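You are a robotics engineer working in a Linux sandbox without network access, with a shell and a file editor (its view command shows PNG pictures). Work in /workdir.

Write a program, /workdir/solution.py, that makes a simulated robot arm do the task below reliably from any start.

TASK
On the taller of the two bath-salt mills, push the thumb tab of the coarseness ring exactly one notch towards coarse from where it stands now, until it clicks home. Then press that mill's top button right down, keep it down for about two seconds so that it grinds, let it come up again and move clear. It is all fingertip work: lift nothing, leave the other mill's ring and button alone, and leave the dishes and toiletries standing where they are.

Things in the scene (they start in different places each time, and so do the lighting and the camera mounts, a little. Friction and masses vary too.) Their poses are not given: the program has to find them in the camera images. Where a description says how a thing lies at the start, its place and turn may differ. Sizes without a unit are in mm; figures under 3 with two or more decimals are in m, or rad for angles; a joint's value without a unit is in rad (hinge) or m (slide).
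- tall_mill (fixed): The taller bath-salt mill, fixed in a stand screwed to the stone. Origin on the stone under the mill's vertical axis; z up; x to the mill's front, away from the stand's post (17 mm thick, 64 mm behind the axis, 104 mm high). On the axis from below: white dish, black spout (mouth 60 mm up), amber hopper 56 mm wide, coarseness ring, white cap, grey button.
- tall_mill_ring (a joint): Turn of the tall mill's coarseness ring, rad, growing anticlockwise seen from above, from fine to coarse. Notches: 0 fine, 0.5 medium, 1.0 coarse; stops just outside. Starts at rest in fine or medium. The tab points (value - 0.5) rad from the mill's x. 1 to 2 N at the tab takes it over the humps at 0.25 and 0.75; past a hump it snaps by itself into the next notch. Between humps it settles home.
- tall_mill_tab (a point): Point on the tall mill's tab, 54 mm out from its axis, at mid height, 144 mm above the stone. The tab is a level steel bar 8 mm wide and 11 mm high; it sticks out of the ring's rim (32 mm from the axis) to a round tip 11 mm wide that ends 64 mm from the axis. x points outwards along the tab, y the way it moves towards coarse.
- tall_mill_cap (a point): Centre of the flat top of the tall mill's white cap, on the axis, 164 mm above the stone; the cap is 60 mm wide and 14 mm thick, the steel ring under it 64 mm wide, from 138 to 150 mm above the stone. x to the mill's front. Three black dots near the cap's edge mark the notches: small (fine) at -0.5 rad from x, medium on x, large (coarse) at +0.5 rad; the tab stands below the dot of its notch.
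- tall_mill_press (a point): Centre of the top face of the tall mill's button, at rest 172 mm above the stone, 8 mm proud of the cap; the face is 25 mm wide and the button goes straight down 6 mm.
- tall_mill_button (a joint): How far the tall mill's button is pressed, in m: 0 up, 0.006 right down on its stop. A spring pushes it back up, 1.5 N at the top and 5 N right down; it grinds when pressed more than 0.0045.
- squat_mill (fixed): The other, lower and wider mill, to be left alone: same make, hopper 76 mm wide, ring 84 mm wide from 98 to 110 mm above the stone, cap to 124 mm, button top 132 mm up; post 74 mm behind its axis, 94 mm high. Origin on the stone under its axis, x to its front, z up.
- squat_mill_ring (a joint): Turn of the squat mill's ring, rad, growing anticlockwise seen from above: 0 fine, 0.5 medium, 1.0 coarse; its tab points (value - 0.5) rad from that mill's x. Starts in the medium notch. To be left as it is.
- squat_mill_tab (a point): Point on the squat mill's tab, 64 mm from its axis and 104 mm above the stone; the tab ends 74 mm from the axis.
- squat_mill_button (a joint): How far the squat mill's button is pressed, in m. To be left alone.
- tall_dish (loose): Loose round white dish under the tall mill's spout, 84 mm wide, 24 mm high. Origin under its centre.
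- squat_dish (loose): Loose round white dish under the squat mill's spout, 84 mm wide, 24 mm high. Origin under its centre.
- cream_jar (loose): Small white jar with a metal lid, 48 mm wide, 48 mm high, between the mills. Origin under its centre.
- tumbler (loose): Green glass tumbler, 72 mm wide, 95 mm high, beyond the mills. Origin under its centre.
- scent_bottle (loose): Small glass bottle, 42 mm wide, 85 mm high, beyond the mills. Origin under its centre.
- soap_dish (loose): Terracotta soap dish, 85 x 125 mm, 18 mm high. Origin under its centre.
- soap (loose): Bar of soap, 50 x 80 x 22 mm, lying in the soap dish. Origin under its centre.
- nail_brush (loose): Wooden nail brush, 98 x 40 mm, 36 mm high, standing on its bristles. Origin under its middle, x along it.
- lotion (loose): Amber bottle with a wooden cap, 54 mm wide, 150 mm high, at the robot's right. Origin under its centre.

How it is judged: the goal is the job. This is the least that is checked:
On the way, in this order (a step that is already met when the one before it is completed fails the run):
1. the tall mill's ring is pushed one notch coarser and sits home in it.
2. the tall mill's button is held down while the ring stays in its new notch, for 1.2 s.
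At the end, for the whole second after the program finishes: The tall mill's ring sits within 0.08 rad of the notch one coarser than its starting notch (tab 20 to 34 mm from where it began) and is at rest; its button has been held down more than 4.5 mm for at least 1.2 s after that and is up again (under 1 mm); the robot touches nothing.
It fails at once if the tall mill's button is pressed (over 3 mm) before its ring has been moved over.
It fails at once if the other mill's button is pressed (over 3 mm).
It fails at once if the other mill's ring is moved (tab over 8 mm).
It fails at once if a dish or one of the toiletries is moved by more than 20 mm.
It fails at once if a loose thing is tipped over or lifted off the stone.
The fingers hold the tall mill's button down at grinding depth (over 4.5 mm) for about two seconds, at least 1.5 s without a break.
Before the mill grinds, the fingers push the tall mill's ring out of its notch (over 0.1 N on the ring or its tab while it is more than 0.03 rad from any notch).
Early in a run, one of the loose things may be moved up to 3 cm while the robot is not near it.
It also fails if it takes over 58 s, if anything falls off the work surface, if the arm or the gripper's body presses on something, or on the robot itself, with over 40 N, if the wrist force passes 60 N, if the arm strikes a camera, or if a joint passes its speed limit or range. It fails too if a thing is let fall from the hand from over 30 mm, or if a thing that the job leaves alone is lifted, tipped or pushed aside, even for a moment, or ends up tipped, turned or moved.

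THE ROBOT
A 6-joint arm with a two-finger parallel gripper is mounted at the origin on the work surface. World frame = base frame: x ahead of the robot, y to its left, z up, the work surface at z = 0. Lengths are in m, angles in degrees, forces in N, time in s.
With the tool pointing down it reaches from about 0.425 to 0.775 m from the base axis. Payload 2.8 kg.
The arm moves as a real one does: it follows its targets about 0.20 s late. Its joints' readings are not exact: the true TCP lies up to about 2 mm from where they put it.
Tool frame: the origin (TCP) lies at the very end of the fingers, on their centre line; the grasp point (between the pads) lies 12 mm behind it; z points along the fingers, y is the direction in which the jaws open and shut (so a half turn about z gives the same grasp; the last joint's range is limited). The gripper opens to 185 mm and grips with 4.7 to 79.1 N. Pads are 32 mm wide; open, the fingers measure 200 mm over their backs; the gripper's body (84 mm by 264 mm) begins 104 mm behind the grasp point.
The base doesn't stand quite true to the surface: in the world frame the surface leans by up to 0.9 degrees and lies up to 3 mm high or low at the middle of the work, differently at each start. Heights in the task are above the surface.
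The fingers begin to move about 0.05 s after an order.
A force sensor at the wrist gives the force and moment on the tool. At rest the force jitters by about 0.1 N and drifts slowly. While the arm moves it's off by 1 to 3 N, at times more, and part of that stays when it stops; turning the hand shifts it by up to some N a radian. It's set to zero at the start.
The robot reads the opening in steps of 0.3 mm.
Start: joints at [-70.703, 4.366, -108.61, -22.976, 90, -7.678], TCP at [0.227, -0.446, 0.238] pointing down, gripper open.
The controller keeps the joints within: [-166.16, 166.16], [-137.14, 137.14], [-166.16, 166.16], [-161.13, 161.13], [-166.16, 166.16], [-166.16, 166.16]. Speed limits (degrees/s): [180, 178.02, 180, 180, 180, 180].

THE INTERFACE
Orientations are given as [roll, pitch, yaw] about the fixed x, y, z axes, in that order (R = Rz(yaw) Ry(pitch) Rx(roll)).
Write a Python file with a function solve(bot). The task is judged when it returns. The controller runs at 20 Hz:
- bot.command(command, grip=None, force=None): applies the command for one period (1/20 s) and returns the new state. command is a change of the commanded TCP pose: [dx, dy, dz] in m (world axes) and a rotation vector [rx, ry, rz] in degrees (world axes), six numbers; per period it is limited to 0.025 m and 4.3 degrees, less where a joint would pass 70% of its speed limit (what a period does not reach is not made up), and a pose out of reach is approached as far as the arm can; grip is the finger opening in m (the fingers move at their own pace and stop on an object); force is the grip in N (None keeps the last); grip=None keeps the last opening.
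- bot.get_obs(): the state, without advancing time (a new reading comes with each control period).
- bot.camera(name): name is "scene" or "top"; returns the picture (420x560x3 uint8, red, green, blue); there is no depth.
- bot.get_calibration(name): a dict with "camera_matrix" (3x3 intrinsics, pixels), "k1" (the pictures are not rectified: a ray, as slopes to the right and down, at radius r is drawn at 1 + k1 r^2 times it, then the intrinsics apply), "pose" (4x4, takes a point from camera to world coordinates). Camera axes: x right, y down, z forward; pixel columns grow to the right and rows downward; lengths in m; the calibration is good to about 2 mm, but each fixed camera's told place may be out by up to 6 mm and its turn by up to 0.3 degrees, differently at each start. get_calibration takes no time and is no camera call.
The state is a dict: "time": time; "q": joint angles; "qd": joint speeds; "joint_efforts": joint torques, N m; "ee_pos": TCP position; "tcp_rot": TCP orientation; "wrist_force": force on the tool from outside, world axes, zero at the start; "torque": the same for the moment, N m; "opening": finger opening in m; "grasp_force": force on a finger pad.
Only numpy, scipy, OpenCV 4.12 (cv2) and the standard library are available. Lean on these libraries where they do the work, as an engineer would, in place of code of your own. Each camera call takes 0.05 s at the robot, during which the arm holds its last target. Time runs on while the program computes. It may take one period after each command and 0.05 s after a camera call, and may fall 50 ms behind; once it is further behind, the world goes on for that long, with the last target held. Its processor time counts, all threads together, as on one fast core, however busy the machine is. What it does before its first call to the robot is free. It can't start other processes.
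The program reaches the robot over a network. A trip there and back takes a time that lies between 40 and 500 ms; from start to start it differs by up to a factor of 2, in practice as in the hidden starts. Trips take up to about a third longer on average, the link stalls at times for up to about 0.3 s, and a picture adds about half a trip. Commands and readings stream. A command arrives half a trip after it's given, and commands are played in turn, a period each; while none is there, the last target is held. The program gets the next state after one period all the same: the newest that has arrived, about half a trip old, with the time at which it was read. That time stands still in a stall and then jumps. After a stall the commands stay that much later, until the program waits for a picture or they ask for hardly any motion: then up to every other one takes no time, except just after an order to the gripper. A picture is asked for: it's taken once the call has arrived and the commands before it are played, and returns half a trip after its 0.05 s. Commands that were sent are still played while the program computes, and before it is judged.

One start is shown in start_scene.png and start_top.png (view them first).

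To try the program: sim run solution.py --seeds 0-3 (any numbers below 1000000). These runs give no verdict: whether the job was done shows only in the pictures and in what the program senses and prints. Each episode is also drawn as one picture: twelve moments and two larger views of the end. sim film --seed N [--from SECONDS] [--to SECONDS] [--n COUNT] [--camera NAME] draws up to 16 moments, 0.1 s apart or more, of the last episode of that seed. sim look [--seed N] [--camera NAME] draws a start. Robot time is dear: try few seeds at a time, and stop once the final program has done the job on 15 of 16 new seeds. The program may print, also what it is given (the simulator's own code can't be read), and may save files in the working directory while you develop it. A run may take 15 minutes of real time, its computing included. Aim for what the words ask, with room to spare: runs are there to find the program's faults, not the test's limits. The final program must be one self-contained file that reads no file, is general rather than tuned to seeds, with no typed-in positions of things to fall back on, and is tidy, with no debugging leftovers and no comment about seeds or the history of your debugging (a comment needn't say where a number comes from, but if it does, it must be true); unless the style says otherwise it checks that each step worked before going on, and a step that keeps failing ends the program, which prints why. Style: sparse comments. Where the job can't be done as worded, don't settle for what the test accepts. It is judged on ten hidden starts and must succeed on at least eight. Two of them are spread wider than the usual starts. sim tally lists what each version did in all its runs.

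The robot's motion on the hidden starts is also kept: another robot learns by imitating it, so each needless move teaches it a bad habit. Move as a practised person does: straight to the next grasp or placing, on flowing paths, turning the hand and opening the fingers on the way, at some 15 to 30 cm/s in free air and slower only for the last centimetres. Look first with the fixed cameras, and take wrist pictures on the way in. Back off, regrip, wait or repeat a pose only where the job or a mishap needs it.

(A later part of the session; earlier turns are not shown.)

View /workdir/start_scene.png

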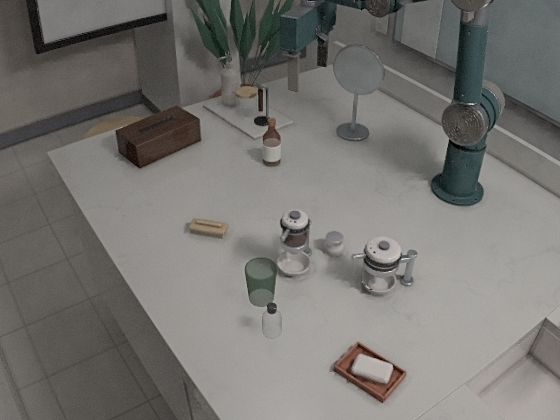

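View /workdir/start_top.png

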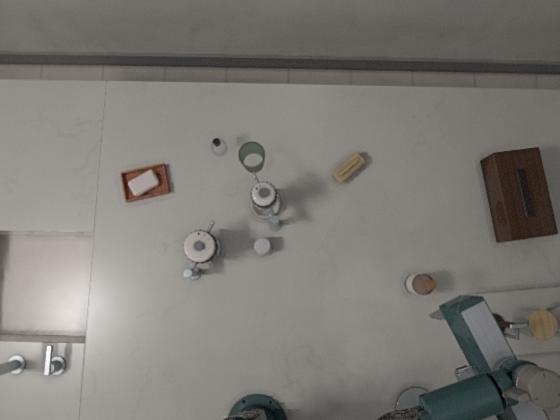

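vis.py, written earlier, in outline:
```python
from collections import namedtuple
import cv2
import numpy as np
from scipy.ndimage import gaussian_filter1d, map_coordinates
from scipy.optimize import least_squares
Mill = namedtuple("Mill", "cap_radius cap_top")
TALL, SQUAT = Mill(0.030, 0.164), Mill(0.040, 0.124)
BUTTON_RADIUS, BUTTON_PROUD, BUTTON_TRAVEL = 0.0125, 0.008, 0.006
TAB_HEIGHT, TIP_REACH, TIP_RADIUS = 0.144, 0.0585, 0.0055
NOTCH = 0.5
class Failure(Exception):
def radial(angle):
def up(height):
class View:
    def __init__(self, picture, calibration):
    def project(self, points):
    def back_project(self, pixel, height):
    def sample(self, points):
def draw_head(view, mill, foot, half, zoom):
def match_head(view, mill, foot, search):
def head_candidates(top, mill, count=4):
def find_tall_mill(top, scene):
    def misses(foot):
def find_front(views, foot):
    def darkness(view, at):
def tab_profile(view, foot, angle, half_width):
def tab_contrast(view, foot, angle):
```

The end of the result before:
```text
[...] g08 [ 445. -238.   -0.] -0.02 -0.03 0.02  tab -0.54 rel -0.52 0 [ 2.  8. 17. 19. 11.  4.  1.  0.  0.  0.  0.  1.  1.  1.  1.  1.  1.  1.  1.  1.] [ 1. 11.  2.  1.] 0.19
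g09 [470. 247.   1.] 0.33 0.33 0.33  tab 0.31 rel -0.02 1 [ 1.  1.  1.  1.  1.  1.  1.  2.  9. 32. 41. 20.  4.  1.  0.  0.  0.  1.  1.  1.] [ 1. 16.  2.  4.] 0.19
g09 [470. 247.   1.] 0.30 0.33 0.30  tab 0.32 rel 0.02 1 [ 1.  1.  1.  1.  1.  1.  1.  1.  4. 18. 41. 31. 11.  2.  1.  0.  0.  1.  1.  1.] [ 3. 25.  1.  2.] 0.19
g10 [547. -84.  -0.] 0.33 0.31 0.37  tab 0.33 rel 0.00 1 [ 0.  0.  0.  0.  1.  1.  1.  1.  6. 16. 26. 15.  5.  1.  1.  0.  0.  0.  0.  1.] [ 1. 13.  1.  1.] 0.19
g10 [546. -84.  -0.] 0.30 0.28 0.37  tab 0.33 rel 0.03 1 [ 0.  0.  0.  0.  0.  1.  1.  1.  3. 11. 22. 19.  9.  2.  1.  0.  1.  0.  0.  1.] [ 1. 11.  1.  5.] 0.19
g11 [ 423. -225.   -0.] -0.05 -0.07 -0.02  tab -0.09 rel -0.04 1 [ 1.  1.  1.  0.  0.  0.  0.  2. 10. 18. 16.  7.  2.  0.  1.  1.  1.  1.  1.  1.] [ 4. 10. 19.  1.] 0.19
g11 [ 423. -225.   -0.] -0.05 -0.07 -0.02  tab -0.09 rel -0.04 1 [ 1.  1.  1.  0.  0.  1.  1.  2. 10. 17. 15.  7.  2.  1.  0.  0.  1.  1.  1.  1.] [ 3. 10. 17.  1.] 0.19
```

```bash
cd /workdir; mkdir -p log; cat > mot.py <<'E'


from scipy.spatial.transform import Rotation
PERIOD = 0.05


class Arm:
    """Streams the commanded pose of the downward pointing hand."""

    def __init__(self, bot):
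        self.bot = bot
        self.state = bot.get_obs()
        self.position = np.array(self.state["ee_pos"])
        self.rotation = Rotation.from_euler("xyz", self.state["tcp_rot"], degrees=True)
        self.yaw = np.radians(self.state["tcp_rot"][2])
        self.log=[];self.tag=0

    def step(self, position, yaw=None):
        self.yaw = self.yaw if yaw is None else yaw
        rotation = Rotation.from_euler("xyz", [np.pi, 0, self.yaw])
        turn = (rotation * self.rotation.inv()).as_rotvec(degrees=True)
        self.state = self.bot.command(np.append(position - self.position, turn), grip=0.0, force=20.0)
        self.position, self.rotation = np.array(position), rotation
        self.log.append((self.tag,self.position,self.state))

    def follow(self, points, speeds, yaw=None):
        for p,y in zip(*timed(points,speeds,self.yaw,self.yaw if yaw is None else yaw)): self.step(p,y)

def timed(points,speeds,y0,y1,acc=0.6):
    points=np.array(points);d=np.linalg.norm(np.diff(points,axis=0),axis=1);v=np.array(speeds,float)*np.ones(len(points));v[0]=v[-1]=0
    for i in range(len(d)): v[i+1]=min(v[i+1],np.sqrt(v[i]**2+2*acc*d[i]))
    for i in range(len(d))[::-1]: v[i]=min(v[i],np.sqrt(v[i+1]**2+2*acc*d[i]))
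    t=np.append(0,np.cumsum(2*d/(v[1:]+v[:-1])));T=np.linspace(0,t[-1],int(t[-1]/PERIOD)+2)[1:]
    s=T/T[-1]
    return np.stack([np.interp(T,t,c) for c in points.T],1),y0+(y1-y0)*s*s*(3-2*s)

def solve(bot):
    import pickle
    pics={n:(bot.camera(n),bot.get_calibration(n)) for n in ('top','scene')}
    top,scene=View(*pics['top']),View(*pics['scene'])
    foot=find_tall_mill(top,scene);front=find_front([top,scene],foot);tab,notch,_=find_tab(top,foot,front)
    print(foot,front,tab,notch)
    arm=Arm(bot);b=tab+.3;out,side=radial(b),radial(b+np.pi/2)
    at=lambda a,gap=0:foot+out*.060+side*(TIP_REACH*np.sin(a-.3)-TIP_RADIUS-.0075-gap)+up(.131)
    start=at(0,.013);hover=start+up(.075)
    p=arm.position;s=np.linspace(0,1,200)
    r=np.hypot(*p[:2])*(1-s)+np.hypot(*hover[:2])*s;az=np.arctan2(p[1],p[0])*(1-s)+np.arctan2(hover[1],hover[0])*s
    arm.follow(r[:,None]*radial(az)+np.outer(p[2]*(1-s)+hover[2]*s,up(1)),.28,b)
    line=lambda q,v:arm.follow(np.linspace(arm.position,q,100),v)
    def wait(n):
        for _ in range(n):arm.step(arm.position)
    arm.tag=1;line(start,.12);wait(8);pics['s1']=bot.camera('scene')
    arm.tag=2;line(at(.41),.03);wait(14);pics['s2']=bot.camera('scene');pics['t2']=bot.camera('top')
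    arm.tag=3;line(arm.position+up(.06),.15);line(foot+up(.19),.15);line(foot+up(.182),.1);wait(4);pics['s3']=bot.camera('scene')
    arm.tag=4;wait(6);f0=arm.state['wrist_force'][2]
    for i in range(120):
        if arm.state['wrist_force'][2]-f0>7:break
        arm.step(arm.position-up(.0003))
    arm.tag=5;wait(30);pics['s4']=bot.camera('scene')
    arm.tag=6;line(foot+up(.24),.15);wait(8);pics['s5']=bot.camera('scene')
    pickle.dump(dict(pics=pics,log=arm.log,foot=foot,tab=tab,notch=notch),open('log/e%d_%d.pkl'%(foot[0]*1e3,foot[1]*1e3),'wb'))
E
cat vis.py mot.py > exp.py; sim run exp.py --seeds 0-2; ls log
cat > plot.py <<'E'
import sys,pickle,numpy as np
from vis import radial
np.set_printoptions(precision=1,suppress=True,linewidth=200)
d=pickle.load(open(sys.argv[1],'rb'));b=d['tab']+.3;R=np.array([radial(b),radial(b+np.pi/2),[0,0,1]])
for i,(tag,p,s) in enumerate(d['log']):
    if tag in(2,4) or i%3==0: print(tag,'%.2f'%s['time'],R@(p-d['foot'])*1e3,R@(s['ee_pos']-d['foot'])*1e3,np.array2string(R@s['wrist_force'],precision=2),np.array2string(R@s['torque'],precision=3),'%.3f'%s['opening'])
E
python3 plot.py log/e525_96.pkl
```

```text
seed 0: ran (17.48 s, 0.11 s of it while the program computed)
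  peaks (forces smoothed over 0.04 s; joint_speed as a share of its limit): {'wrist_N': 40.89, 'joint_speed': 0.17}
  printed:
    [0.52525145 0.09658086 0.00291444] 0.24434609527920603 0.2343460952792067 1
seed 1: ran (15.9 s, 0.18 s of it while the program computed)
  peaks (forces smoothed over 0.04 s; joint_speed as a share of its limit): {'wrist_N': 34.06, 'joint_speed': 0.15}
  printed:
    [ 0.4992433  -0.24314929 -0.0007192 ] -0.29670597283903577 -0.8267059728390356 0
seed 2: ran (17.25 s, 0.14 s of it while the program computed)
  peaks (forces smoothed over 0.04 s; joint_speed as a share of its limit): {'wrist_N': 37.77, 'joint_speed': 0.17}
  printed:
    [4.60319528e-01 2.04648331e-01 1.03151145e-04] 0.5061454830783556 0.5161454830783563 1
seed 0 drawn, picture: /workdir/pics/film_15_0.png
seed 1 drawn, picture: /workdir/pics/film_15_1.png
seed 2 drawn, picture: /workdir/pics/film_15_2.png
3 run
e460_204.pkl
e499_-243.pkl
e525_96.pkl
0 0.57 [-531.4 -314.8  235.2] [-532.9 -314.5  235.2] [-0.17 -0.08 -0.14] [ 0.002 -0.004 -0.   ] 0.185
0 0.72 [-521.5 -317.1  234.7] [-532.9 -314.5  235.3] [-0.04  0.08 -0.07] [ 0.008 -0.003 -0.001] 0.183
0 0.88 [-497.8 -321.4  233.6] [-531.7 -314.6  235.3] [-0.37  0.09 -0.18] [ 0.021  0.024 -0.001] 0.158
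0 1.02 [-461.  -326.   231.9] [-524.5 -316.1  235.7] [-0.67  0.17 -0.04] [0.026 0.102 0.001] 0.132
0 1.17 [-419.6 -327.8  230.1] [-505.3 -320.2  234.8] [-0.94  0.06 -0.5 ] [0.007 0.08  0.009] 0.104
0 1.32 [-378.2 -326.3  228.2] [-471.9 -324.8  233. ] [-1.58  0.74 -0.31] [-0.005  0.066  0.004] 0.074
0 1.48 [-337.1 -321.5  226.4] [-432.8 -327.5  231.2] [-0.81  0.58  0.17] [0.007 0.043 0.006] 0.046
0 1.62 [-296.4 -313.4  224.6] [-394.1 -327.1  229.4] [-1.12  1.33  0.49] [0.007 0.03  0.006] 0.019
0 1.77 [-256.5 -302.3  222.9] [-352.9 -323.6  227.6] [-1.27  2.03 -0.65] [0.011 0.053 0.006] 0.001
0 1.91 [-217.6 -288.1  221.1] [-314.3 -317.2  225.9] [-1.96  0.47  0.09] [0.032 0.064 0.017] 0.000
0 2.08 [-179.9 -270.9  219.4] [-269.6 -306.1  223.9] [-2.8   1.06 -0.27] [0.022 0.083 0.017] 0.000
0 2.21 [-143.5 -251.   217.7] [-234.7 -294.5  222.4] [-4.58  1.66  0.07] [0.04  0.096 0.023] 0.000
0 2.38 [-108.8 -228.5  216. ] [-192.3 -276.7  220.4] [-4.83  1.29 -0.03] [0.042 0.12  0.026] 0.000
0 2.52 [ -75.7 -203.4  214.3] [-155.5 -257.7  218.7] [-5.71  1.33 -0.15] [0.03  0.143 0.039] 0.000
0 2.66 [ -44.6 -176.   212.6] [-124.  -238.6  217.2] [-5.04  0.89 -0.12] [0.028 0.16  0.055] 0.000
0 2.83 [ -15.6 -146.5  211. ] [ -86.5 -211.9  215.4] [-5.74  1.24  0.04] [0.013 0.186 0.039] 0.000
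0 2.98 [  11.3 -114.9  209.4] [ -54.6 -185.4  213.9] [-6.18  0.03  0.06] [0.021 0.182 0.051] 0.000
0 3.12 [ 35.  -82.9 207.8] [ -24.7 -156.7  212.5] [-6.56  0.25 -0.33] [0.007 0.22  0.057] 0.000
0 3.27 [ 50.6 -59.  206.7] [   1.8 -127.8  211.2] [-6.83 -0.44  0.5 ] [-0.001  0.233  0.062] 0.000
0 3.42 [ 58.3 -46.2 206.1] [ 28.1 -94.8 209.9] [-7.48  0.25  0.42] [0.043 0.204 0.064] 0.000
1 3.58 [ 60.  -43.3 205.3] [ 46.3 -68.7 208.9] [-6.94 -0.36  0.09] [0.056 0.183 0.07 ] 0.000
1 3.72 [ 60.  -43.3 194.7] [ 55.4 -52.7 207.5] [-7.64  0.03 -0.24] [0.061 0.215 0.081] 0.000
1 3.85 [ 60.  -43.3 177.2] [ 58.7 -46.2 206.3] [-7.63 -0.37  0.03] [0.037 0.247 0.081] 0.000
1 4.02 [ 60.  -43.3 159.8] [ 61.7 -45.6 201.4] [-7.47 -0.23  1.52] [-0.017  0.222  0.069] 0.000
1 4.17 [ 60.  -43.3 142.3] [ 60.5 -44.6 184.5] [-8.42 -1.16 -0.18] [0.008 0.26  0.065] 0.000
1 4.31 [ 60.  -43.3 131.7] [ 60.5 -44.5 168.3] [-7.72 -0.65 -0.26] [-0.008  0.249  0.071] 0.000
1 4.47 [ 60.  -43.3 131. ] [ 60.4 -44.4 149.2] [-7.28 -0.35 -0.69] [0.005 0.256 0.07 ] 0.000
1 4.62 [ 60.  -43.3 131. ] [ 59.7 -44.1 136.2] [-7.79 -1.   -0.76] [0.003 0.245 0.074] 0.000
1 4.78 [ 60.  -43.3 131. ] [ 59.9 -43.8 132.6] [-8.01 -0.78 -0.14] [-0.01   0.248  0.067] 0.000
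2 5.11 [ 60.  -42.6 131. ] [ 60.1 -43.5 131.7] [-8.01 -0.7   0.02] [-0.003  0.256  0.077] 0.000
2 5.15 [ 60.  -41.1 131. ] [ 60.1 -43.5 131.6] [-8.04 -0.62 -0.14] [0.002 0.265 0.068] 0.000
2 5.21 [ 60.  -39.6 131. ] [ 60.  -43.5 131.6] [-7.9  -0.79 -0.07] [-0.002  0.257  0.07 ] 0.000
2 5.26 [ 60.  -38.2 131. ] [ 60.  -43.5 131.5] [-7.91 -0.79  0.1 ] [-0.002  0.253  0.069] 0.000
2 5.31 [ 60.  -36.7 131. ] [ 60.  -43.4 131.4] [-7.98 -1.19 -0.06] [-0.035  0.269  0.063] 0.000
2 5.36 [ 60.  -35.2 131. ] [ 60.  -43.1 131.3] [-7.84 -0.86  0.35] [-0.032  0.251  0.062] 0.000
2 5.38 [ 60.  -33.8 131. ] [ 60.  -42.8 131.2] [-7.7  -0.82  0.23] [-0.02   0.243  0.064] 0.000
2 5.45 [ 60.  -32.3 131. ] [ 59.8 -41.4 130.5] [-7.94 -0.89  0.24] [-0.021  0.243  0.064] 0.000
2 5.51 [ 60.  -30.8 131. ] [ 59.7 -39.9 129.8] [-8.04 -0.99  0.18] [-0.019  0.245  0.08 ] 0.000
2 5.56 [ 60.  -29.3 131. ] [ 59.5 -38.5 129.1] [-7.61 -0.83  0.3 ] [-0.001  0.235  0.067] 0.000
2 5.60 [ 60.  -27.9 131. ] [ 59.4 -37.3 128.7] [-7.94 -0.71 -0.21] [-0.018  0.247  0.077] 0.000
2 5.63 [ 60.  -26.4 131. ] [ 59.4 -36.3 128.6] [-8.02 -0.46 -0.29] [-0.002  0.25   0.064] 0.000
2 5.71 [ 60.  -24.9 131. ] [ 59.5 -34.2 129.2] [-7.82 -1.22  0.14] [-0.021  0.241  0.072] 0.000
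2 5.74 [ 60.  -23.5 131. ] [ 59.6 -33.3 129.6] [-7.64 -1.    0.35] [-0.01   0.248  0.071] 0.000
2 5.80 [ 60. -22. 131.] [ 59.8 -31.7 130.2] [-6.99 -1.86 -1.13] [-0.315  0.096  0.068] 0.000
2 5.86 [ 60.  -20.5 131. ] [ 59.9 -30.3 130.6] [-6.47 -2.83 -1.25] [-0.473 -0.06   0.065] 0.000
2 5.91 [ 60.  -19.1 131. ] [ 60.  -29.  130.9] [-6.4  -2.79 -0.85] [-0.428 -0.069  0.065] 0.000
2 5.94 [ 60.  -17.6 131. ] [ 60.  -28.1 131.1] [-6.19 -2.64 -0.7 ] [-0.415 -0.077  0.072] 0.000
2 6.01 [ 60.  -16.1 131. ] [ 60.1 -26.1 131.3] [-6.34 -1.95 -0.19] [-0.341 -0.061  0.062] 0.000
2 6.05 [ 60.  -14.6 131. ] [ 60.1 -24.9 131.3] [-6.69 -1.98 -0.07] [-0.299 -0.013  0.065] 0.000
2 6.11 [ 60.  -13.2 131. ] [ 60.1 -23.1 131.4] [-6.77 -1.68  0.07] [-0.244  0.023  0.052] 0.000
2 6.15 [ 60.  -11.7 131. ] [ 60.  -21.8 131.4] [-6.98 -1.52  0.19] [-0.195  0.063  0.074] 0.000
2 6.21 [ 60.  -10.2 131. ] [ 60.  -20.  131.3] [-7.48 -1.41  0.18] [-0.151  0.119  0.063] 0.000
2 6.25 [ 60.   -8.8 131. ] [ 60.  -18.7 131.3] [-7.69 -1.12  0.15] [-0.105  0.151  0.061] 0.000
2 6.31 [ 60.   -7.3 131. ] [ 59.9 -17.1 131.2] [-7.93 -0.98 -0.02] [-0.059  0.191  0.067] 0.000
2 6.36 [ 60.   -6.6 131. ] [ 59.9 -15.6 131.2] [-7.73 -0.94  0.01] [-0.033  0.223  0.067] 0.000
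2 6.40 [ 60.   -6.6 131. ] [ 59.9 -14.4 131.2] [-7.9  -0.79 -0.2 ] [-0.009  0.252  0.073] 0.000
2 6.46 [ 60.   -6.6 131. ] [ 59.9 -12.7 131.2] [-7.9  -0.79 -0.19] [-0.007  0.246  0.066] 0.000
2 6.51 [ 60.   -6.6 131. ] [ 59.9 -11.3 131.1] [-8.4  -0.63 -0.1 ] [-0.006  0.252  0.078] 0.000
2 6.55 [ 60.   -6.6 131. ] [ 59.9 -10.1 131.2] [-8.25 -0.74 -0.1 ] [-0.004  0.258  0.071] 0.000
2 6.59 [ 60.   -6.6 131. ] [ 59.9  -9.1 131.2] [-7.9  -0.52 -0.23] [0.009 0.248 0.059] 0.000
2 6.66 [ 60.   -6.6 131. ] [ 59.9  -7.9 131.3] [-7.52 -0.57  0.03] [0.007 0.26  0.069] 0.000
2 6.71 [ 60.   -6.6 131. ] [ 59.9  -7.3 131.3] [-7.68 -0.53 -0.  ] [-0.     0.232  0.065] 0.000
2 6.76 [ 60.   -6.6 131. ] [ 60.   -7.  131.3] [-7.82 -0.58  0.07] [0.011 0.248 0.076] 0.000
2 6.81 [ 60.   -6.6 131. ] [ 60.   -6.9 131.3] [-7.82 -0.77 -0.1 ] [0.002 0.249 0.063] 0.000
2 6.86 [ 60.   -6.6 131. ] [ 60.   -6.8 131.3] [-7.9  -0.59 -0.07] [0.005 0.239 0.068] 0.000
2 6.90 [ 60.   -6.6 131. ] [ 60.   -6.8 131.3] [-8.   -0.64  0.1 ] [-0.002  0.25   0.066] 0.000
2 6.96 [ 60.   -6.6 131. ] [ 60.   -6.8 131.3] [-7.83 -0.57 -0.11] [0.004 0.255 0.073] 0.000
2 6.99 [ 60.   -6.6 131. ] [ 59.9  -6.8 131.3] [-7.67 -0.64 -0.01] [-0.001  0.253  0.069] 0.000
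2 7.06 [ 60.   -6.6 131. ] [ 59.9  -6.8 131.3] [-7.77 -0.62 -0.11] [-0.011  0.25   0.07 ] 0.000
3 7.67 [ 60.   -6.6 133.6] [ 60.   -6.7 131.3] [-7.78 -0.66 -0.03] [-0.009  0.247  0.067] 0.000
3 7.81 [ 60.   -6.6 147.2] [ 60.   -6.7 131.4] [-7.68 -0.73 -0.32] [-0.003  0.257  0.061] 0.000
3 7.97 [ 60.   -6.6 168. ] [ 58.5  -6.  133.4] [-8.42 -0.53 -1.21] [-0.001  0.277  0.071] 0.000
3 8.12 [ 60.   -6.6 185.2] [ 58.4  -5.9 145.9] [-8.08 -0.41 -0.07] [-0.008  0.234  0.065] 0.000
3 8.27 [ 60.   -6.6 191. ] [ 59.4  -6.4 164.4] [-7.57 -0.75 -0.09] [-0.005  0.251  0.069] 0.000
3 8.41 [ 54.2  -5.9 190.9] [ 60.   -6.7 180.5] [-7.96 -0.81  0.8 ] [-0.009  0.251  0.074] 0.000
3 8.57 [ 36.9  -4.1 190.6] [ 59.7  -6.5 189. ] [-7.31 -0.97  0.23] [-0.017  0.224  0.084] 0.000
3 8.72 [ 16.2  -1.8 190.3] [ 55.7  -4.9 192.6] [-6.02 -1.01  1.26] [-0.01   0.136  0.069] 0.000
3 8.88 [  2.6  -0.3 190. ] [ 39.2  -2.1 191. ] [-7.76 -0.65 -0.83] [-0.003  0.228  0.059] 0.000
3 9.02 [  0.    0.  189.4] [ 21.5  -0.2 191.1] [-8.24 -0.7   0.32] [-0.02   0.289  0.079] 0.000
3 9.18 [  0.    0.  182.6] [  7.    1.2 191.2] [-8.47 -0.62  0.13] [0.004 0.312 0.076] 0.000
3 9.32 [  0.   0. 182.] [  2.2   0.6 189.9] [-7.46 -0.78  0.27] [-0.014  0.244  0.066] 0.000
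4 9.74 [  0.   0. 182.] [  0.1  -0.1 183.1] [-8.   -0.7   0.02] [-0.01   0.251  0.074] 0.000
4 9.80 [  0.   0. 182.] [  0.1  -0.1 182.9] [-7.79 -0.73 -0.01] [-0.015  0.255  0.07 ] 0.000
4 9.83 [  0.   0. 182.] [  0.1  -0.1 182.8] [-7.89 -0.84  0.18] [-0.004  0.244  0.075] 0.000
4 9.90 [  0.   0. 182.] [  0.1  -0.1 182.7] [-7.88 -0.65  0.06] [-0.009  0.247  0.071] 0.000
4 9.94 [  0.   0. 182.] [  0.1  -0.1 182.6] [-7.77 -0.75  0.06] [-0.006  0.241  0.072] 0.000
4 10.00 [  0.   0. 182.] [  0.   -0.1 182.5] [-7.82 -0.86  0.1 ] [-0.005  0.25   0.073] 0.000
4 10.04 [  0.    0.  181.7] [  0.   -0.1 182.5] [-8.   -0.71  0.2 ] [-0.01   0.262  0.073] 0.000
4 10.08 [  0.    0.  181.4] [  0.   -0.1 182.5] [-7.78 -0.69  0.12] [-0.003  0.265  0.07 ] 0.000
4 10.13 [  0.    0.  181.1] [ -0.   -0.1 182.4] [-7.81 -0.89  0.11] [-0.007  0.252  0.075] 0.000
4 10.20 [  0.    0.  180.8] [ -0.   -0.1 182.4] [-7.92 -0.8   0.2 ] [-0.017  0.259  0.081] 0.000
4 10.25 [  0.    0.  180.5] [  0.   -0.1 182.4] [-7.99 -0.68  0.35] [-0.     0.236  0.07 ] 0.000
4 10.30 [  0.    0.  180.2] [  0.   -0.1 182.2] [-7.88 -0.9   0.36] [-0.019  0.257  0.082] 0.000
4 10.34 [  0.    0.  179.9] [  0.   -0.1 182.1] [-7.87 -0.83  0.13] [-0.009  0.253  0.07 ] 0.000
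4 10.39 [  0.    0.  179.6] [  0.   -0.1 181.8] [-7.77 -0.67 -0.06] [-0.009  0.257  0.073] 0.000
4 10.43 [  0.    0.  179.3] [ -0.   -0.1 181.6] [-7.76 -0.8   0.1 ] [-0.003  0.255  0.07 ] 0.000
4 10.49 [  0.   0. 179.] [ -0.   -0.1 181.2] [-7.86 -0.8   0.03] [-0.004  0.239  0.068] 0.000
4 10.55 [  0.    0.  178.7] [ -0.   -0.1 180.9] [-7.69 -0.68  0.17] [-0.007  0.248  0.07 ] 0.000
4 10.60 [  0.    0.  178.4] [ -0.   -0.1 180.6] [-7.62 -0.8   0.27] [-0.012  0.249  0.076] 0.000
4 10.63 [  0.    0.  178.1] [ -0.   -0.1 180.4] [-7.78 -0.93  0.23] [-0.012  0.244  0.075] 0.000
4 10.69 [  0.    0.  177.8] [ -0.   -0.1 180.1] [-7.67 -0.8   0.31] [-0.005  0.254  0.059] 0.000
4 10.75 [  0.    0.  177.5] [ -0.   -0.1 179.8] [-7.98 -0.65  0.25] [-0.005  0.256  0.074] 0.000
4 10.79 [  0.    0.  177.2] [ -0.   -0.1 179.5] [-8.11 -0.72  0.17] [-0.005  0.261  0.073] 0.000
4 10.85 [  0.    0.  176.9] [ -0.   -0.1 179.2] [-7.91 -0.68  0.06] [0.009 0.25  0.068] 0.000
4 10.89 [  0.    0.  176.6] [ -0.   -0.1 178.9] [-7.8  -0.77  0.32] [0.002 0.242 0.071] 0.000
4 10.93 [  0.    0.  176.3] [ -0.   -0.1 178.7] [-7.85 -0.73 -0.02] [-0.004  0.237  0.064] 0.000
4 11.00 [  0.   0. 176.] [ -0.   -0.1 178.3] [-7.63 -0.75 -0.14] [-0.008  0.243  0.062] 0.000
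4 11.04 [  0.    0.  175.7] [ -0.   -0.1 178.1] [-7.8  -0.73  0.08] [-0.003  0.249  0.071] 0.000
4 11.08 [  0.    0.  175.4] [ -0.   -0.1 177.8] [-7.89 -0.84 -0.18] [-0.013  0.249  0.074] 0.000
4 11.14 [  0.    0.  175.1] [ -0.   -0.1 177.4] [-8.15 -0.63  0.12] [-0.011  0.252  0.061] 0.000
4 11.20 [  0.    0.  174.8] [ -0.   -0.1 177.1] [-7.88 -0.54 -0.09] [-0.018  0.258  0.077] 0.000
4 11.24 [  0.    0.  174.5] [ -0.   -0.1 176.9] [-7.83 -0.63 -0.13] [-0.01   0.262  0.079] 0.000
4 11.30 [  0.    0.  174.2] [ -0.   -0.1 176.5] [-8.05 -0.72  0.08] [0.002 0.261 0.079] 0.000
4 11.35 [  0.    0.  173.9] [ -0.   -0.1 176.2] [-8.   -0.6  -0.01] [-0.01   0.258  0.074] 0.000
4 11.40 [  0.    0.  173.6] [ -0.   -0.1 175.9] [-7.98 -0.7   0.1 ] [-0.003  0.258  0.061] 0.000
4 11.45 [  0.    0.  173.3] [ -0.   -0.1 175.6] [-7.94 -0.65 -0.14] [-0.007  0.249  0.068] 0.000
4 11.50 [  0.   0. 173.] [ -0.   -0.1 175.4] [-7.88 -0.6  -0.29] [0.    0.248 0.07 ] 0.000
4 11.54 [  0.    0.  172.7] [ -0.   -0.1 175.1] [-7.87 -0.74 -0.12] [-0.005  0.252  0.062] 0.000
4 11.60 [  0.    0.  172.4] [ -0.   -0.1 174.8] [-7.9  -0.59  0.08] [-0.006  0.256  0.073] 0.000
4 11.65 [  0.    0.  172.1] [ -0.   -0.1 174.5] [-7.75 -0.6   0.28] [0.002 0.244 0.076] 0.000
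4 11.70 [  0.    0.  171.8] [ -0.   -0.1 174.2] [-7.91 -0.75  0.04] [0.004 0.251 0.075] 0.000
4 11.75 [  0.    0.  171.5] [ -0.   -0.1 173.8] [-7.82 -0.99  0.14] [-0.014  0.256  0.07 ] 0.000
4 11.80 [  0.    0.  171.2] [ -0.   -0.1 173.6] [-7.65 -0.73  0.17] [-0.009  0.251  0.069] 0.000
4 11.85 [  0.    0.  170.9] [  0.   -0.1 173.3] [-9.04 -0.17  1.62] [0.148 0.529 0.086] 0.000
4 11.89 [  0.    0.  170.6] [  0.   -0.1 173.1] [-8.74 -0.43  1.43] [0.159 0.512 0.083] 0.000
4 11.95 [  0.    0.  170.3] [  0.   -0.1 172.8] [-8.75 -0.21  1.56] [0.188 0.54  0.088] 0.000
4 11.99 [  0.   0. 170.] [  0.   -0.1 172.5] [-8.91  0.07  1.9 ] [0.203 0.567 0.082] 0.000
4 12.04 [  0.    0.  169.7] [  0.   -0.1 172.2] [-9.19  0.13  1.99] [0.224 0.582 0.085] 0.000
4 12.09 [  0.    0.  169.4] [  0.   -0.1 171.9] [-9.01  0.23  2.27] [0.26  0.6   0.084] 0.000
4 12.15 [  0.    0.  169.1] [  0.   -0.1 171.6] [-9.17  0.27  2.41] [0.291 0.63  0.086] 0.000
4 12.20 [  0.    0.  168.8] [  0.   -0.1 171.3] [-9.37  0.42  2.72] [0.311 0.654 0.085] 0.000
4 12.24 [  0.    0.  168.5] [  0.   -0.1 171. ] [-9.42  0.7   2.68] [0.339 0.667 0.091] 0.000
4 12.29 [  0.    0.  168.2] [  0.   -0.1 170.7] [-9.65  0.86  2.9 ] [0.362 0.694 0.079] 0.000
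4 12.35 [  0.    0.  167.9] [  0.   -0.1 170.4] [-9.55  0.93  3.13] [0.395 0.7   0.092] 0.000
4 12.40 [  0.    0.  167.6] [  0.   -0.1 170.1] [-9.94  1.18  3.35] [0.428 0.735 0.091] 0.000
4 12.44 [  0.    0.  167.3] [  0.   -0.1 169.8] [-9.9   1.34  3.58] [0.446 0.749 0.089] 0.000
4 12.49 [  0.   0. 167.] [  0.   -0.1 169.5] [-9.79  1.3   3.78] [0.464 0.759 0.091] 0.000
4 12.55 [  0.    0.  166.7] [  0.   -0.1 169.2] [-9.9   1.3   4.01] [0.497 0.792 0.088] 0.000
4 12.58 [  0.    0.  166.4] [  0.   -0.1 169. ] [-9.89  1.34  3.95] [0.515 0.793 0.089] 0.000
4 12.63 [  0.    0.  166.1] [  0.   -0.1 168.6] [-10.14   1.57   4.37] [0.536 0.818 0.08 ] 0.000
4 12.69 [  0.    0.  165.8] [  0.   -0.1 168.3] [-10.29   1.49   4.32] [0.575 0.833 0.089] 0.000
4 12.75 [  0.    0.  165.5] [  0.   -0.1 168. ] [-10.46   1.67   4.73] [0.601 0.861 0.085] 0.000
4 12.79 [  0.    0.  165.2] [  0.   -0.1 167.7] [-10.22   1.87   4.7 ] [0.615 0.876 0.094] 0.000
4 12.85 [  0.    0.  164.9] [  0.   -0.1 167.4] [-10.91   2.13   5.96] [0.717 0.981 0.098] 0.000
4 12.88 [  0.    0.  164.6] [  0.1  -0.1 167.3] [-14.51   3.99  10.95] [1.222 1.929 0.086] 0.000
5 13.04 [  0.    0.  164.6] [  0.2  -0.1 167.1] [-22.54   7.87  20.76] [2.24  3.973 0.107] 0.000
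5 13.20 [  0.    0.  164.6] [  0.3  -0.2 167. ] [-29.08  11.13  28.89] [3.054 5.639 0.091] 0.000
5 13.33 [  0.    0.  164.6] [  0.3  -0.2 166.9] [-30.62  11.83  30.32] [3.229 6.    0.092] 0.000
5 13.47 [  0.    0.  164.6] [  0.3  -0.2 167. ] [-31.15  11.97  30.85] [3.278 6.112 0.092] 0.000
5 13.64 [  0.    0.  164.6] [  0.3  -0.2 166.9] [-31.22  12.    30.95] [3.288 6.151 0.094] 0.000
5 13.80 [  0.    0.  164.6] [  0.3  -0.2 166.9] [-31.33  12.12  31.08] [3.287 6.162 0.103] 0.000
5 13.95 [  0.    0.  164.6] [  0.3  -0.2 166.9] [-31.27  12.21  31.1 ] [3.3   6.165 0.094] 0.000
5 14.09 [  0.    0.  164.6] [  0.3  -0.2 166.9] [-31.25  12.07  30.98] [3.295 6.169 0.087] 0.000
5 14.25 [  0.    0.  164.6] [  0.3  -0.2 166.9] [-31.25  12.13  31.17] [3.311 6.154 0.092] 0.000
5 14.39 [  0.    0.  164.6] [  0.3  -0.2 166.9] [-31.23  12.18  31.05] [3.308 6.162 0.09 ] 0.000
6 14.82 [  0.    0.  170.6] [  0.3  -0.2 166.9] [-31.19  12.13  31.13] [3.305 6.163 0.088] 0.000
6 14.97 [  0.    0.  188.2] [  0.3  -0.2 166.9] [-31.3   12.07  31.16] [3.302 6.166 0.089] 0.000
6 15.12 [  0.    0.  209.4] [ -0.7   0.3 168.5] [-4.29 -2.31  3.19] [-0.467 -0.715  0.043] 0.000
6 15.28 [  0.    0.  229.4] [ -2.3   1.1 180.2] [-7.8  -0.65 -1.01] [-0.002  0.251  0.079] 0.000
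6 15.42 [  0.    0.  239.3] [ -1.8   0.8 198.9] [-8.15 -0.93  0.7 ] [-0.021  0.23   0.078] 0.000
6 15.57 [  0.   0. 240.] [ -0.9   0.4 219.6] [-8.23 -1.07  0.87] [-0.019  0.246  0.07 ] 0.000
6 15.72 [  0.   0. 240.] [ -0.7   0.2 231.5] [-7.45 -0.9   0.54] [-0.012  0.234  0.074] 0.000
6 15.87 [  0.   0. 240.] [ -0.5   0.1 236.7] [-7.62 -0.49  0.12] [-0.005  0.248  0.061] 0.000
```

```bash
cd /workdir; for f in log/e460_204.pkl log/e499_-243.pkl; do python3 plot.py $f | awk '$1==2 && NR%1==0' | sed -n 6,32p;  python3 plot.py $f | awk '$1==4' | tail -24 | awk 'NR%2==0'; done
cat > z2.py <<'E'
from vis import *
import pickle,glob
rows=[]
for f in sorted(glob.glob('log/e*.pkl')):
    d=pickle.load(open(f,'rb'));P=d['pics'];r=[]
    for k in ('scene','s1','s2','s3','s4','t2'):
        n='top' if k[0]=='t' else 'scene';v=View(*P[n]);c=np.round(v.project(d['foot']+up(.17)))
        im=P[k][0] if k=='scene' else P[k]
        r.append(cv2.resize(cv2.getRectSubPix(im,(107,127),tuple(c)),None,fx=3,fy=3,interpolation=cv2.INTER_CUBIC))
    rows.append(np.hstack(r))
cv2.imwrite('m.png',cv2.convertScaleAbs(np.vstack(rows)[...,::-1],alpha=1.3))
E
python3 z2.py
```

View /workdir/m.png

View /workdir/pics/film_15_1.png

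```text
2 5.62 [ 60.  -35.2 131. ] [ 59.8 -43.  131.7] [0.55 1.77 0.38] [-0.017 -0.01   0.017] 0.000
2 5.67 [ 60.  -33.8 131. ] [ 59.7 -41.9 131.1] [0.61 1.61 0.09] [-0.021 -0.008  0.016] 0.000
2 5.72 [ 60.  -32.3 131. ] [ 59.5 -40.6 130.5] [0.68 1.54 0.38] [-0.    -0.016  0.01 ] 0.000
2 5.78 [ 60.  -30.8 131. ] [ 59.4 -39.2 129.8] [0.51 1.63 0.36] [-0.003 -0.02   0.009] 0.000
2 5.83 [ 60.  -29.3 131. ] [ 59.2 -37.7 129.3] [ 0.64  1.85 -0.18] [-0.017 -0.023  0.011] 0.000
2 5.87 [ 60.  -27.9 131. ] [ 59.2 -36.5 129.2] [ 0.15  1.63 -0.23] [ 0.001 -0.026  0.003] 0.000
2 5.92 [ 60.  -26.4 131. ] [ 59.3 -34.9 129.6] [0.1  1.95 0.15] [-0.01  -0.013  0.012] 0.000
2 5.97 [ 60.  -24.9 131. ] [ 59.4 -33.8 130.1] [0.57 2.2  0.02] [-0.001 -0.022  0.009] 0.000
2 6.03 [ 60.  -23.5 131. ] [ 59.6 -32.1 130.7] [0.78 1.96 0.28] [-0.008 -0.02   0.001] 0.000
2 6.08 [ 60. -22. 131.] [ 59.7 -30.6 131.2] [ 1.49  0.06 -1.02] [-0.461 -0.281  0.013] 0.000
2 6.12 [ 60.  -20.5 131. ] [ 59.8 -29.5 131.4] [ 1.91 -0.11 -0.78] [-0.458 -0.303  0.015] 0.000
2 6.17 [ 60.  -19.1 131. ] [ 59.9 -28.2 131.6] [ 2.09  0.23 -0.3 ] [-0.407 -0.326  0.007] 0.000
2 6.23 [ 60.  -17.6 131. ] [ 59.9 -26.5 131.8] [ 1.8   0.26 -0.22] [-0.352 -0.291  0.006] 0.000
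2 6.28 [ 60.  -16.1 131. ] [ 59.9 -25.2 131.8] [ 1.41  0.18 -0.15] [-0.298 -0.274  0.004] 0.000
2 6.33 [ 60.  -14.6 131. ] [ 59.9 -23.7 131.8] [1.62 0.75 0.03] [-0.254 -0.227  0.005] 0.000
2 6.38 [ 60.  -13.2 131. ] [ 59.8 -22.2 131.8] [1.52 1.21 0.03] [-0.206 -0.194  0.005] 0.000
2 6.42 [ 60.  -11.7 131. ] [ 59.8 -20.6 131.8] [1.16 1.08 0.06] [-0.158 -0.151  0.01 ] 0.000
2 6.47 [ 60.  -10.2 131. ] [ 59.8 -19.  131.7] [1.26 1.45 0.28] [-0.121 -0.126  0.011] 0.000
2 6.53 [ 60.   -8.8 131. ] [ 59.7 -17.5 131.7] [ 0.81  1.18 -0.11] [-0.079 -0.08   0.01 ] 0.000
2 6.58 [ 60.   -7.3 131. ] [ 59.7 -16.  131.7] [ 0.85  1.44 -0.34] [-0.039 -0.06   0.004] 0.000
2 6.62 [ 60.   -6.6 131. ] [ 59.7 -14.6 131.6] [0.37 1.72 0.07] [-0.011 -0.016  0.012] 0.000
2 6.67 [ 60.   -6.6 131. ] [ 59.7 -13.1 131.6] [ 0.52  1.9  -0.29] [ 0.003 -0.011  0.009] 0.000
2 6.72 [ 60.   -6.6 131. ] [ 59.7 -11.9 131.7] [ 1.11  1.67 -0.45] [ 0.008 -0.017  0.01 ] 0.000
2 6.78 [ 60.   -6.6 131. ] [ 59.7 -10.2 131.7] [ 0.93  2.01 -0.11] [ 0.008 -0.01   0.01 ] 0.000
2 6.83 [ 60.   -6.6 131. ] [ 59.7  -9.  131.7] [0.81 1.91 0.26] [ 0.021 -0.01   0.008] 0.000
2 6.88 [ 60.   -6.6 131. ] [ 59.7  -8.1 131.7] [0.75 1.91 0.23] [ 0.012 -0.012  0.018] 0.000
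2 6.92 [ 60.   -6.6 131. ] [ 59.7  -7.7 131.8] [0.79 2.01 0.3 ] [ 0.018 -0.015 -0.001] 0.000
4 11.78 [  0.    0.  171.8] [ -0.2  -0.4 174.3] [0.75 1.94 0.25] [ 0.005 -0.009  0.01 ] 0.000
4 11.88 [  0.    0.  171.2] [ -0.2  -0.4 173.8] [-0.19  2.41  1.79] [0.155 0.247 0.009] 0.000
4 11.97 [  0.    0.  170.6] [ -0.2  -0.5 173.2] [-0.28  2.62  2.17] [0.212 0.267 0.   ] 0.000
4 12.08 [  0.   0. 170.] [ -0.2  -0.4 172.6] [-0.51  2.91  2.37] [0.28  0.307 0.015] 0.000
4 12.18 [  0.    0.  169.4] [ -0.2  -0.4 172. ] [-0.53  3.17  2.51] [0.315 0.341 0.021] 0.000
4 12.28 [  0.    0.  168.8] [ -0.2  -0.4 171.4] [-0.91  3.26  3.07] [0.373 0.382 0.011] 0.000
4 12.38 [  0.    0.  168.2] [ -0.2  -0.4 170.8] [-0.83  3.55  3.29] [0.418 0.382 0.013] 0.000
4 12.48 [  0.    0.  167.6] [ -0.2  -0.4 170.2] [-1.14  3.53  3.68] [0.465 0.42  0.016] 0.000
4 12.57 [  0.   0. 167.] [ -0.2  -0.4 169.6] [-1.04  3.79  3.93] [0.516 0.434 0.022] 0.000
4 12.68 [  0.    0.  166.4] [ -0.2  -0.4 169. ] [-1.31  4.07  4.46] [0.553 0.461 0.007] 0.000
4 12.77 [  0.    0.  165.8] [ -0.2  -0.4 168.5] [-1.24  4.24  4.79] [0.586 0.468 0.017] 0.000
4 12.88 [  0.    0.  165.2] [ -0.1  -0.5 168. ] [-5.79  7.21 11.66] [1.335 1.608 0.01 ] 0.000
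2 4.03 [ 60.  -35.2 131. ] [ 60.5 -43.  131.9] [ 0.06  2.03 -0.11] [-0.007  0.01   0.021] 0.000
2 4.08 [ 60.  -33.8 131. ] [ 60.5 -42.1 131.9] [0.18 1.99 0.02] [0.018 0.004 0.028] 0.000
2 4.13 [ 60.  -32.3 131. ] [ 60.5 -41.  131.9] [ 0.3   2.07 -0.01] [0.008 0.003 0.041] 0.000
2 4.18 [ 60.  -30.8 131. ] [ 60.4 -39.8 131.8] [0.25 1.91 0.06] [0.013 0.001 0.03 ] 0.000
2 4.23 [ 60.  -29.3 131. ] [ 60.4 -38.4 131.8] [ 0.48  1.87 -0.1 ] [0.023 0.003 0.041] 0.000
2 4.28 [ 60.  -27.9 131. ] [ 60.5 -37.  131.9] [ 1.8   0.4  -0.24] [-0.427 -0.398  0.024] 0.000
2 4.32 [ 60.  -26.4 131. ] [ 60.6 -36.2 132. ] [ 2.65 -0.1  -0.4 ] [-0.514 -0.5    0.022] 0.000
2 4.38 [ 60.  -24.9 131. ] [ 60.6 -34.7 132. ] [2.25 0.02 0.24] [-0.473 -0.448  0.011] 0.000
2 4.43 [ 60.  -23.5 131. ] [ 60.5 -33.  131.9] [1.94 0.16 0.16] [-0.394 -0.377  0.008] 0.000
2 4.48 [ 60. -22. 131.] [ 60.5 -31.5 132. ] [1.59 0.59 0.16] [-0.329 -0.335  0.022] 0.000
2 4.53 [ 60.  -20.5 131. ] [ 60.5 -30.  132. ] [1.48 0.99 0.07] [-0.26  -0.27   0.015] 0.000
2 4.58 [ 60.  -19.1 131. ] [ 60.5 -28.4 131.9] [1.38 1.04 0.35] [-0.208 -0.221  0.016] 0.000
2 4.62 [ 60.  -17.6 131. ] [ 60.4 -27.1 131.9] [1.44 1.35 0.37] [-0.159 -0.189  0.019] 0.000
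2 4.68 [ 60.  -16.1 131. ] [ 60.4 -25.2 131.8] [0.97 1.51 0.19] [-0.105 -0.117  0.026] 0.000
2 4.72 [ 60.  -14.6 131. ] [ 60.3 -24.2 131.6] [0.75 1.64 0.15] [-0.083 -0.091  0.029] 0.000
2 4.78 [ 60.  -13.2 131. ] [ 60.2 -22.2 131.5] [0.53 1.8  0.  ] [-0.033 -0.048  0.029] 0.000
2 4.83 [ 60.  -11.7 131. ] [ 60.1 -21.  131.4] [ 0.33  2.19 -0.07] [-0.012 -0.032  0.03 ] 0.000
2 4.88 [ 60.  -10.2 131. ] [ 60.1 -19.2 131.3] [ 0.35  1.94 -0.01] [0.027 0.003 0.031] 0.000
2 4.92 [ 60.   -8.8 131. ] [ 60.  -18.  131.2] [ 0.09  2.03 -0.2 ] [0.025 0.001 0.035] 0.000
2 4.97 [ 60.   -7.3 131. ] [ 59.9 -16.6 131.2] [0.27 1.81 0.21] [ 0.03  -0.001  0.032] 0.000
2 5.03 [ 60.   -6.6 131. ] [ 59.9 -15.  131.2] [0.22 1.91 0.22] [0.019 0.005 0.032] 0.000
2 5.08 [ 60.   -6.6 131. ] [ 59.8 -13.6 131.1] [-0.11  2.18  0.04] [ 0.025 -0.002  0.04 ] 0.000
2 5.13 [ 60.   -6.6 131. ] [ 59.7 -12.2 131. ] [0.43 2.3  0.19] [ 0.025 -0.007  0.039] 0.000
2 5.17 [ 60.   -6.6 131. ] [ 59.7 -11.2 131. ] [0.15 2.02 0.13] [0.016 0.007 0.038] 0.000
2 5.23 [ 60.   -6.6 131. ] [ 59.6  -9.7 130.9] [-1.09  0.53  0.59] [-0.484  0.284  0.095] 0.000
2 5.28 [ 60.   -6.6 131. ] [ 59.5  -8.8 130.8] [-1.13  0.07  0.25] [-0.439  0.256  0.076] 0.000
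2 5.33 [ 60.   -6.6 131. ] [ 59.5  -8.1 130.8] [-0.88  0.32 -0.28] [-0.399  0.21   0.069] 0.000
4 10.28 [  0.    0.  171.5] [  0.4  -0.2 174.2] [0.42 1.99 0.03] [0.021 0.002 0.033] 0.000
4 10.38 [  0.    0.  170.9] [  0.4  -0.2 173.6] [-0.77  2.14  1.61] [0.009 0.304 0.021] 0.000
4 10.48 [  0.    0.  170.3] [  0.4  -0.2 173.1] [-1.1   2.17  2.1 ] [0.008 0.382 0.04 ] 0.000
4 10.58 [  0.    0.  169.7] [  0.4  -0.1 172.5] [-1.45  2.16  2.25] [-0.017  0.47   0.023] 0.000
4 10.68 [  0.    0.  169.1] [  0.4  -0.2 171.8] [-1.81  1.8   2.65] [-0.041  0.526  0.026] 0.000
4 10.78 [  0.    0.  168.5] [  0.4  -0.2 171.3] [-2.19  2.2   2.87] [-0.053  0.61   0.029] 0.000
4 10.88 [  0.    0.  167.9] [  0.4  -0.2 170.6] [-2.2   1.88  3.37] [-0.067  0.695  0.029] 0.000
4 10.98 [  0.    0.  167.3] [  0.4  -0.2 170. ] [-2.6   1.8   3.75] [-0.089  0.769  0.02 ] 0.000
4 11.07 [  0.    0.  166.7] [  0.4  -0.2 169.5] [-3.02  1.72  4.1 ] [-0.102  0.852  0.02 ] 0.000
4 11.18 [  0.    0.  166.1] [  0.4  -0.2 168.8] [-3.3   1.67  4.39] [-0.134  0.94   0.018] 0.000
4 11.27 [  0.    0.  165.5] [  0.4  -0.2 168.3] [-3.5   1.56  4.53] [-0.139  0.99   0.014] 0.000
4 11.38 [  0.    0.  164.9] [  0.4  -0.2 167.7] [-6.85  1.65  9.37] [-0.169  1.891  0.003] 0.000
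```

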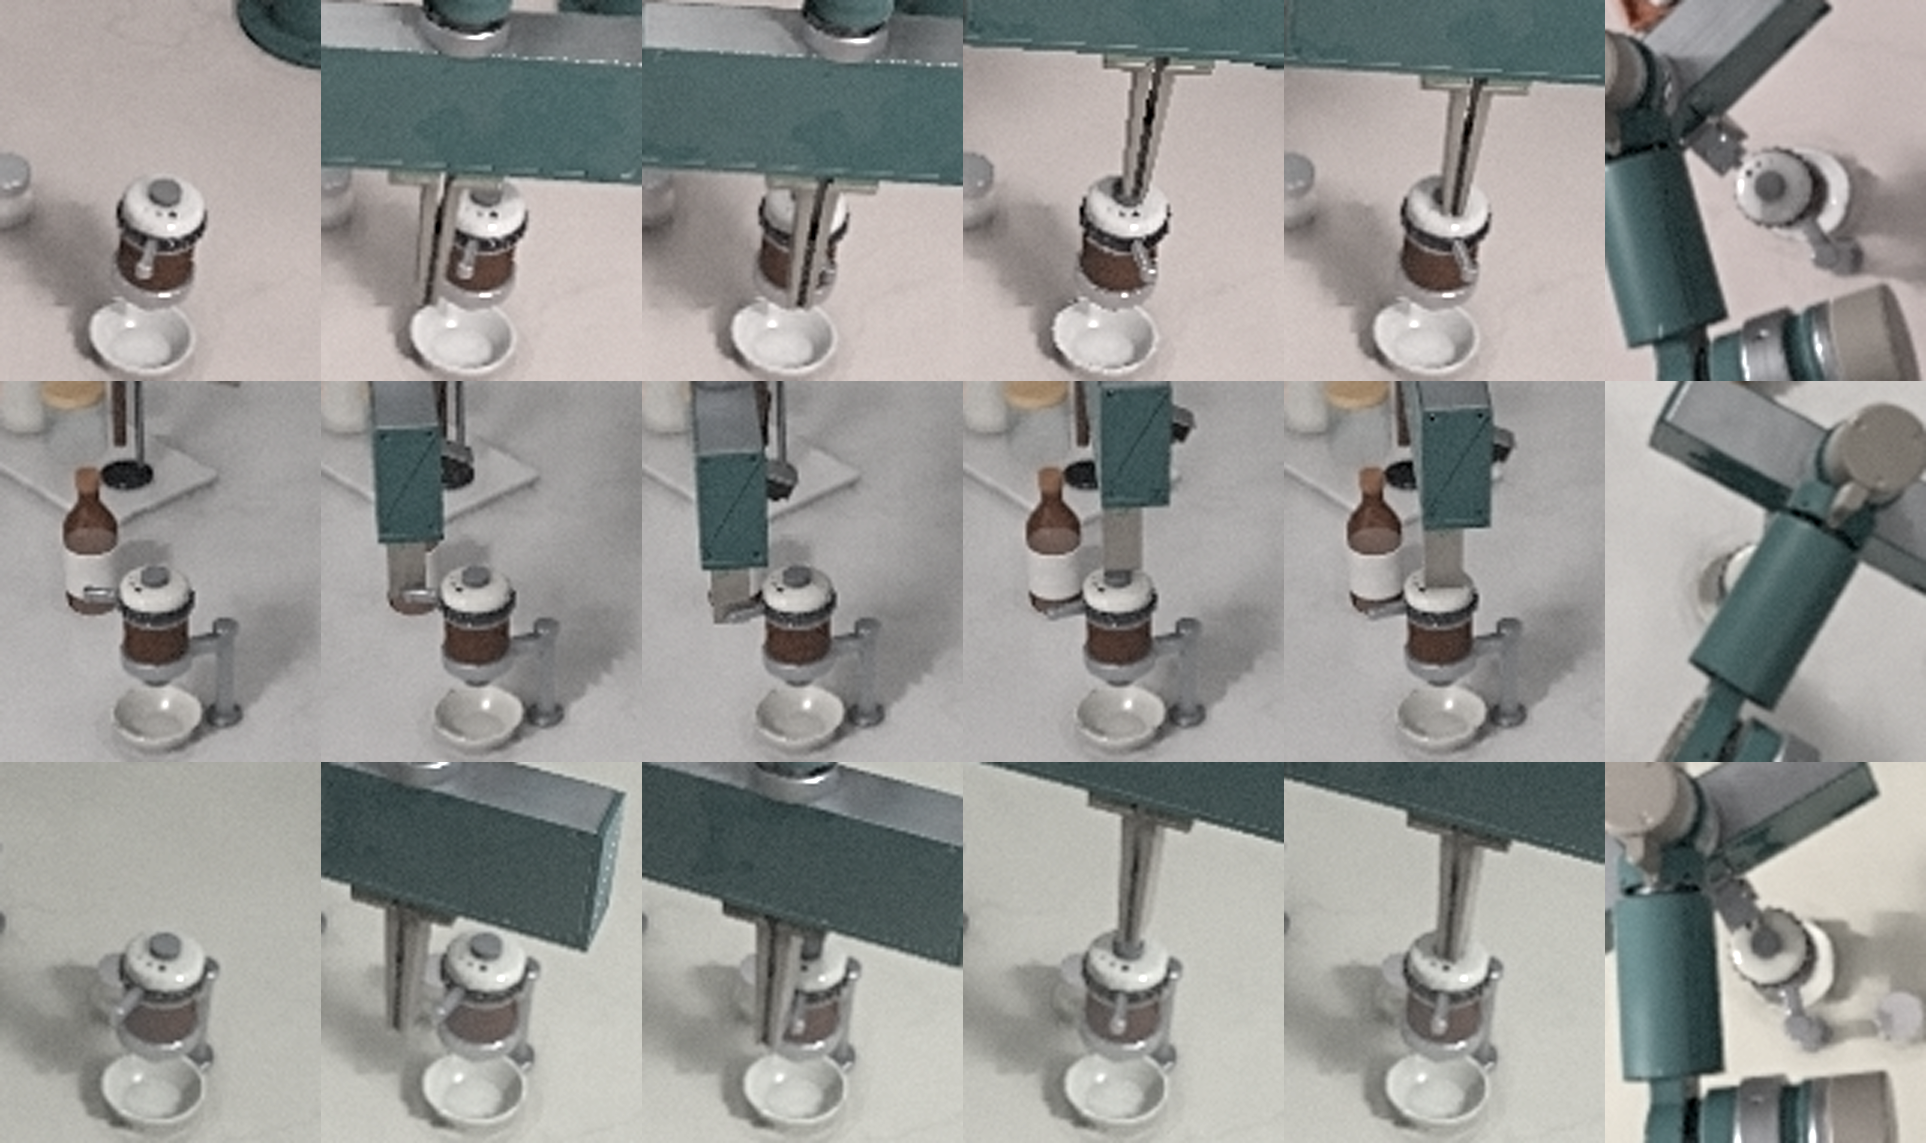

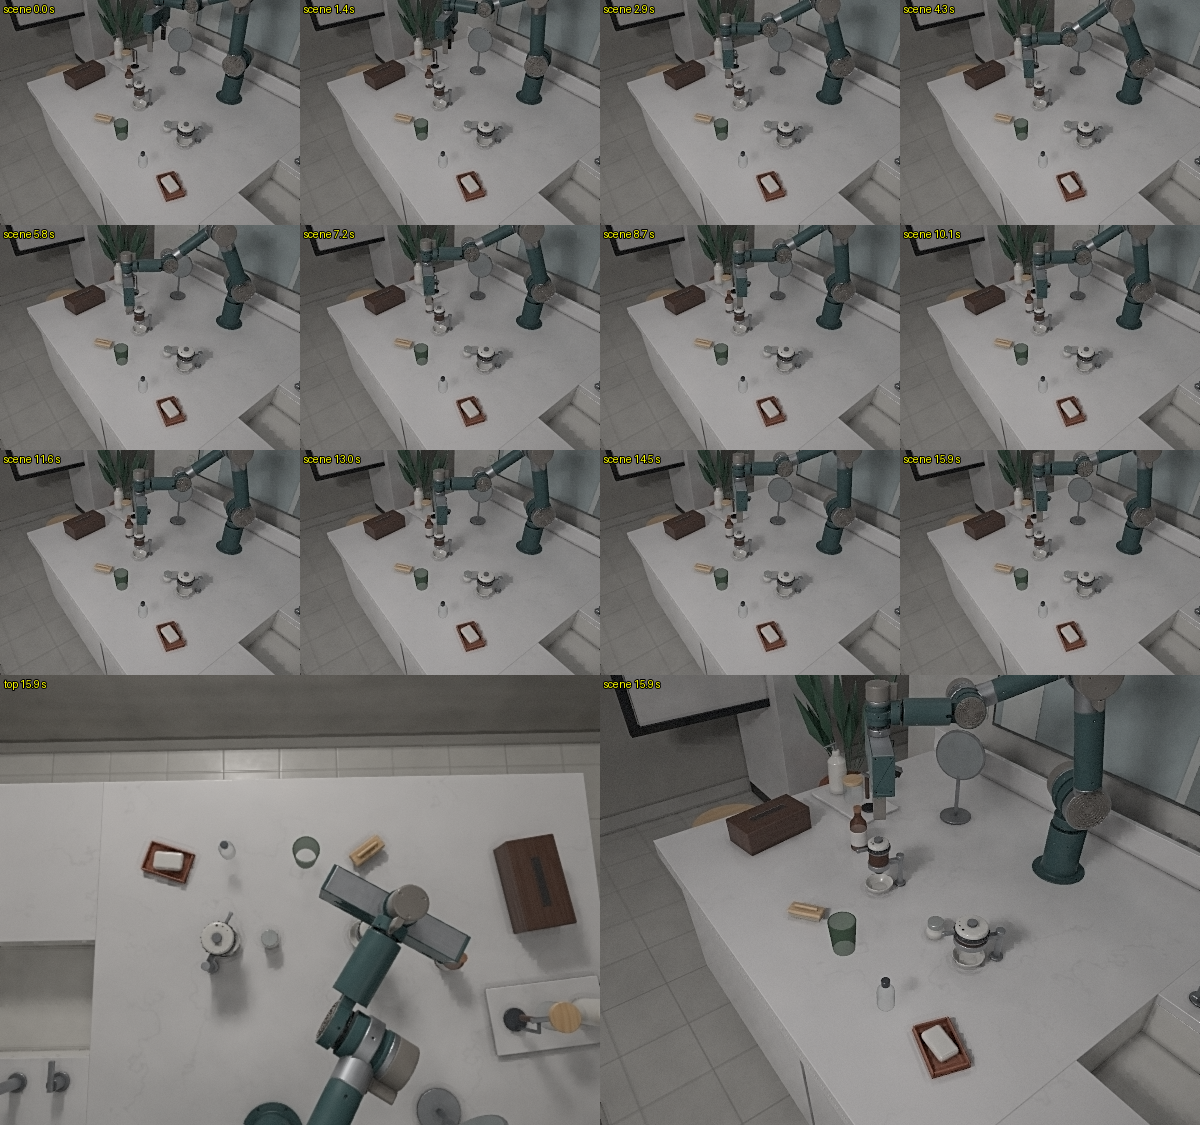

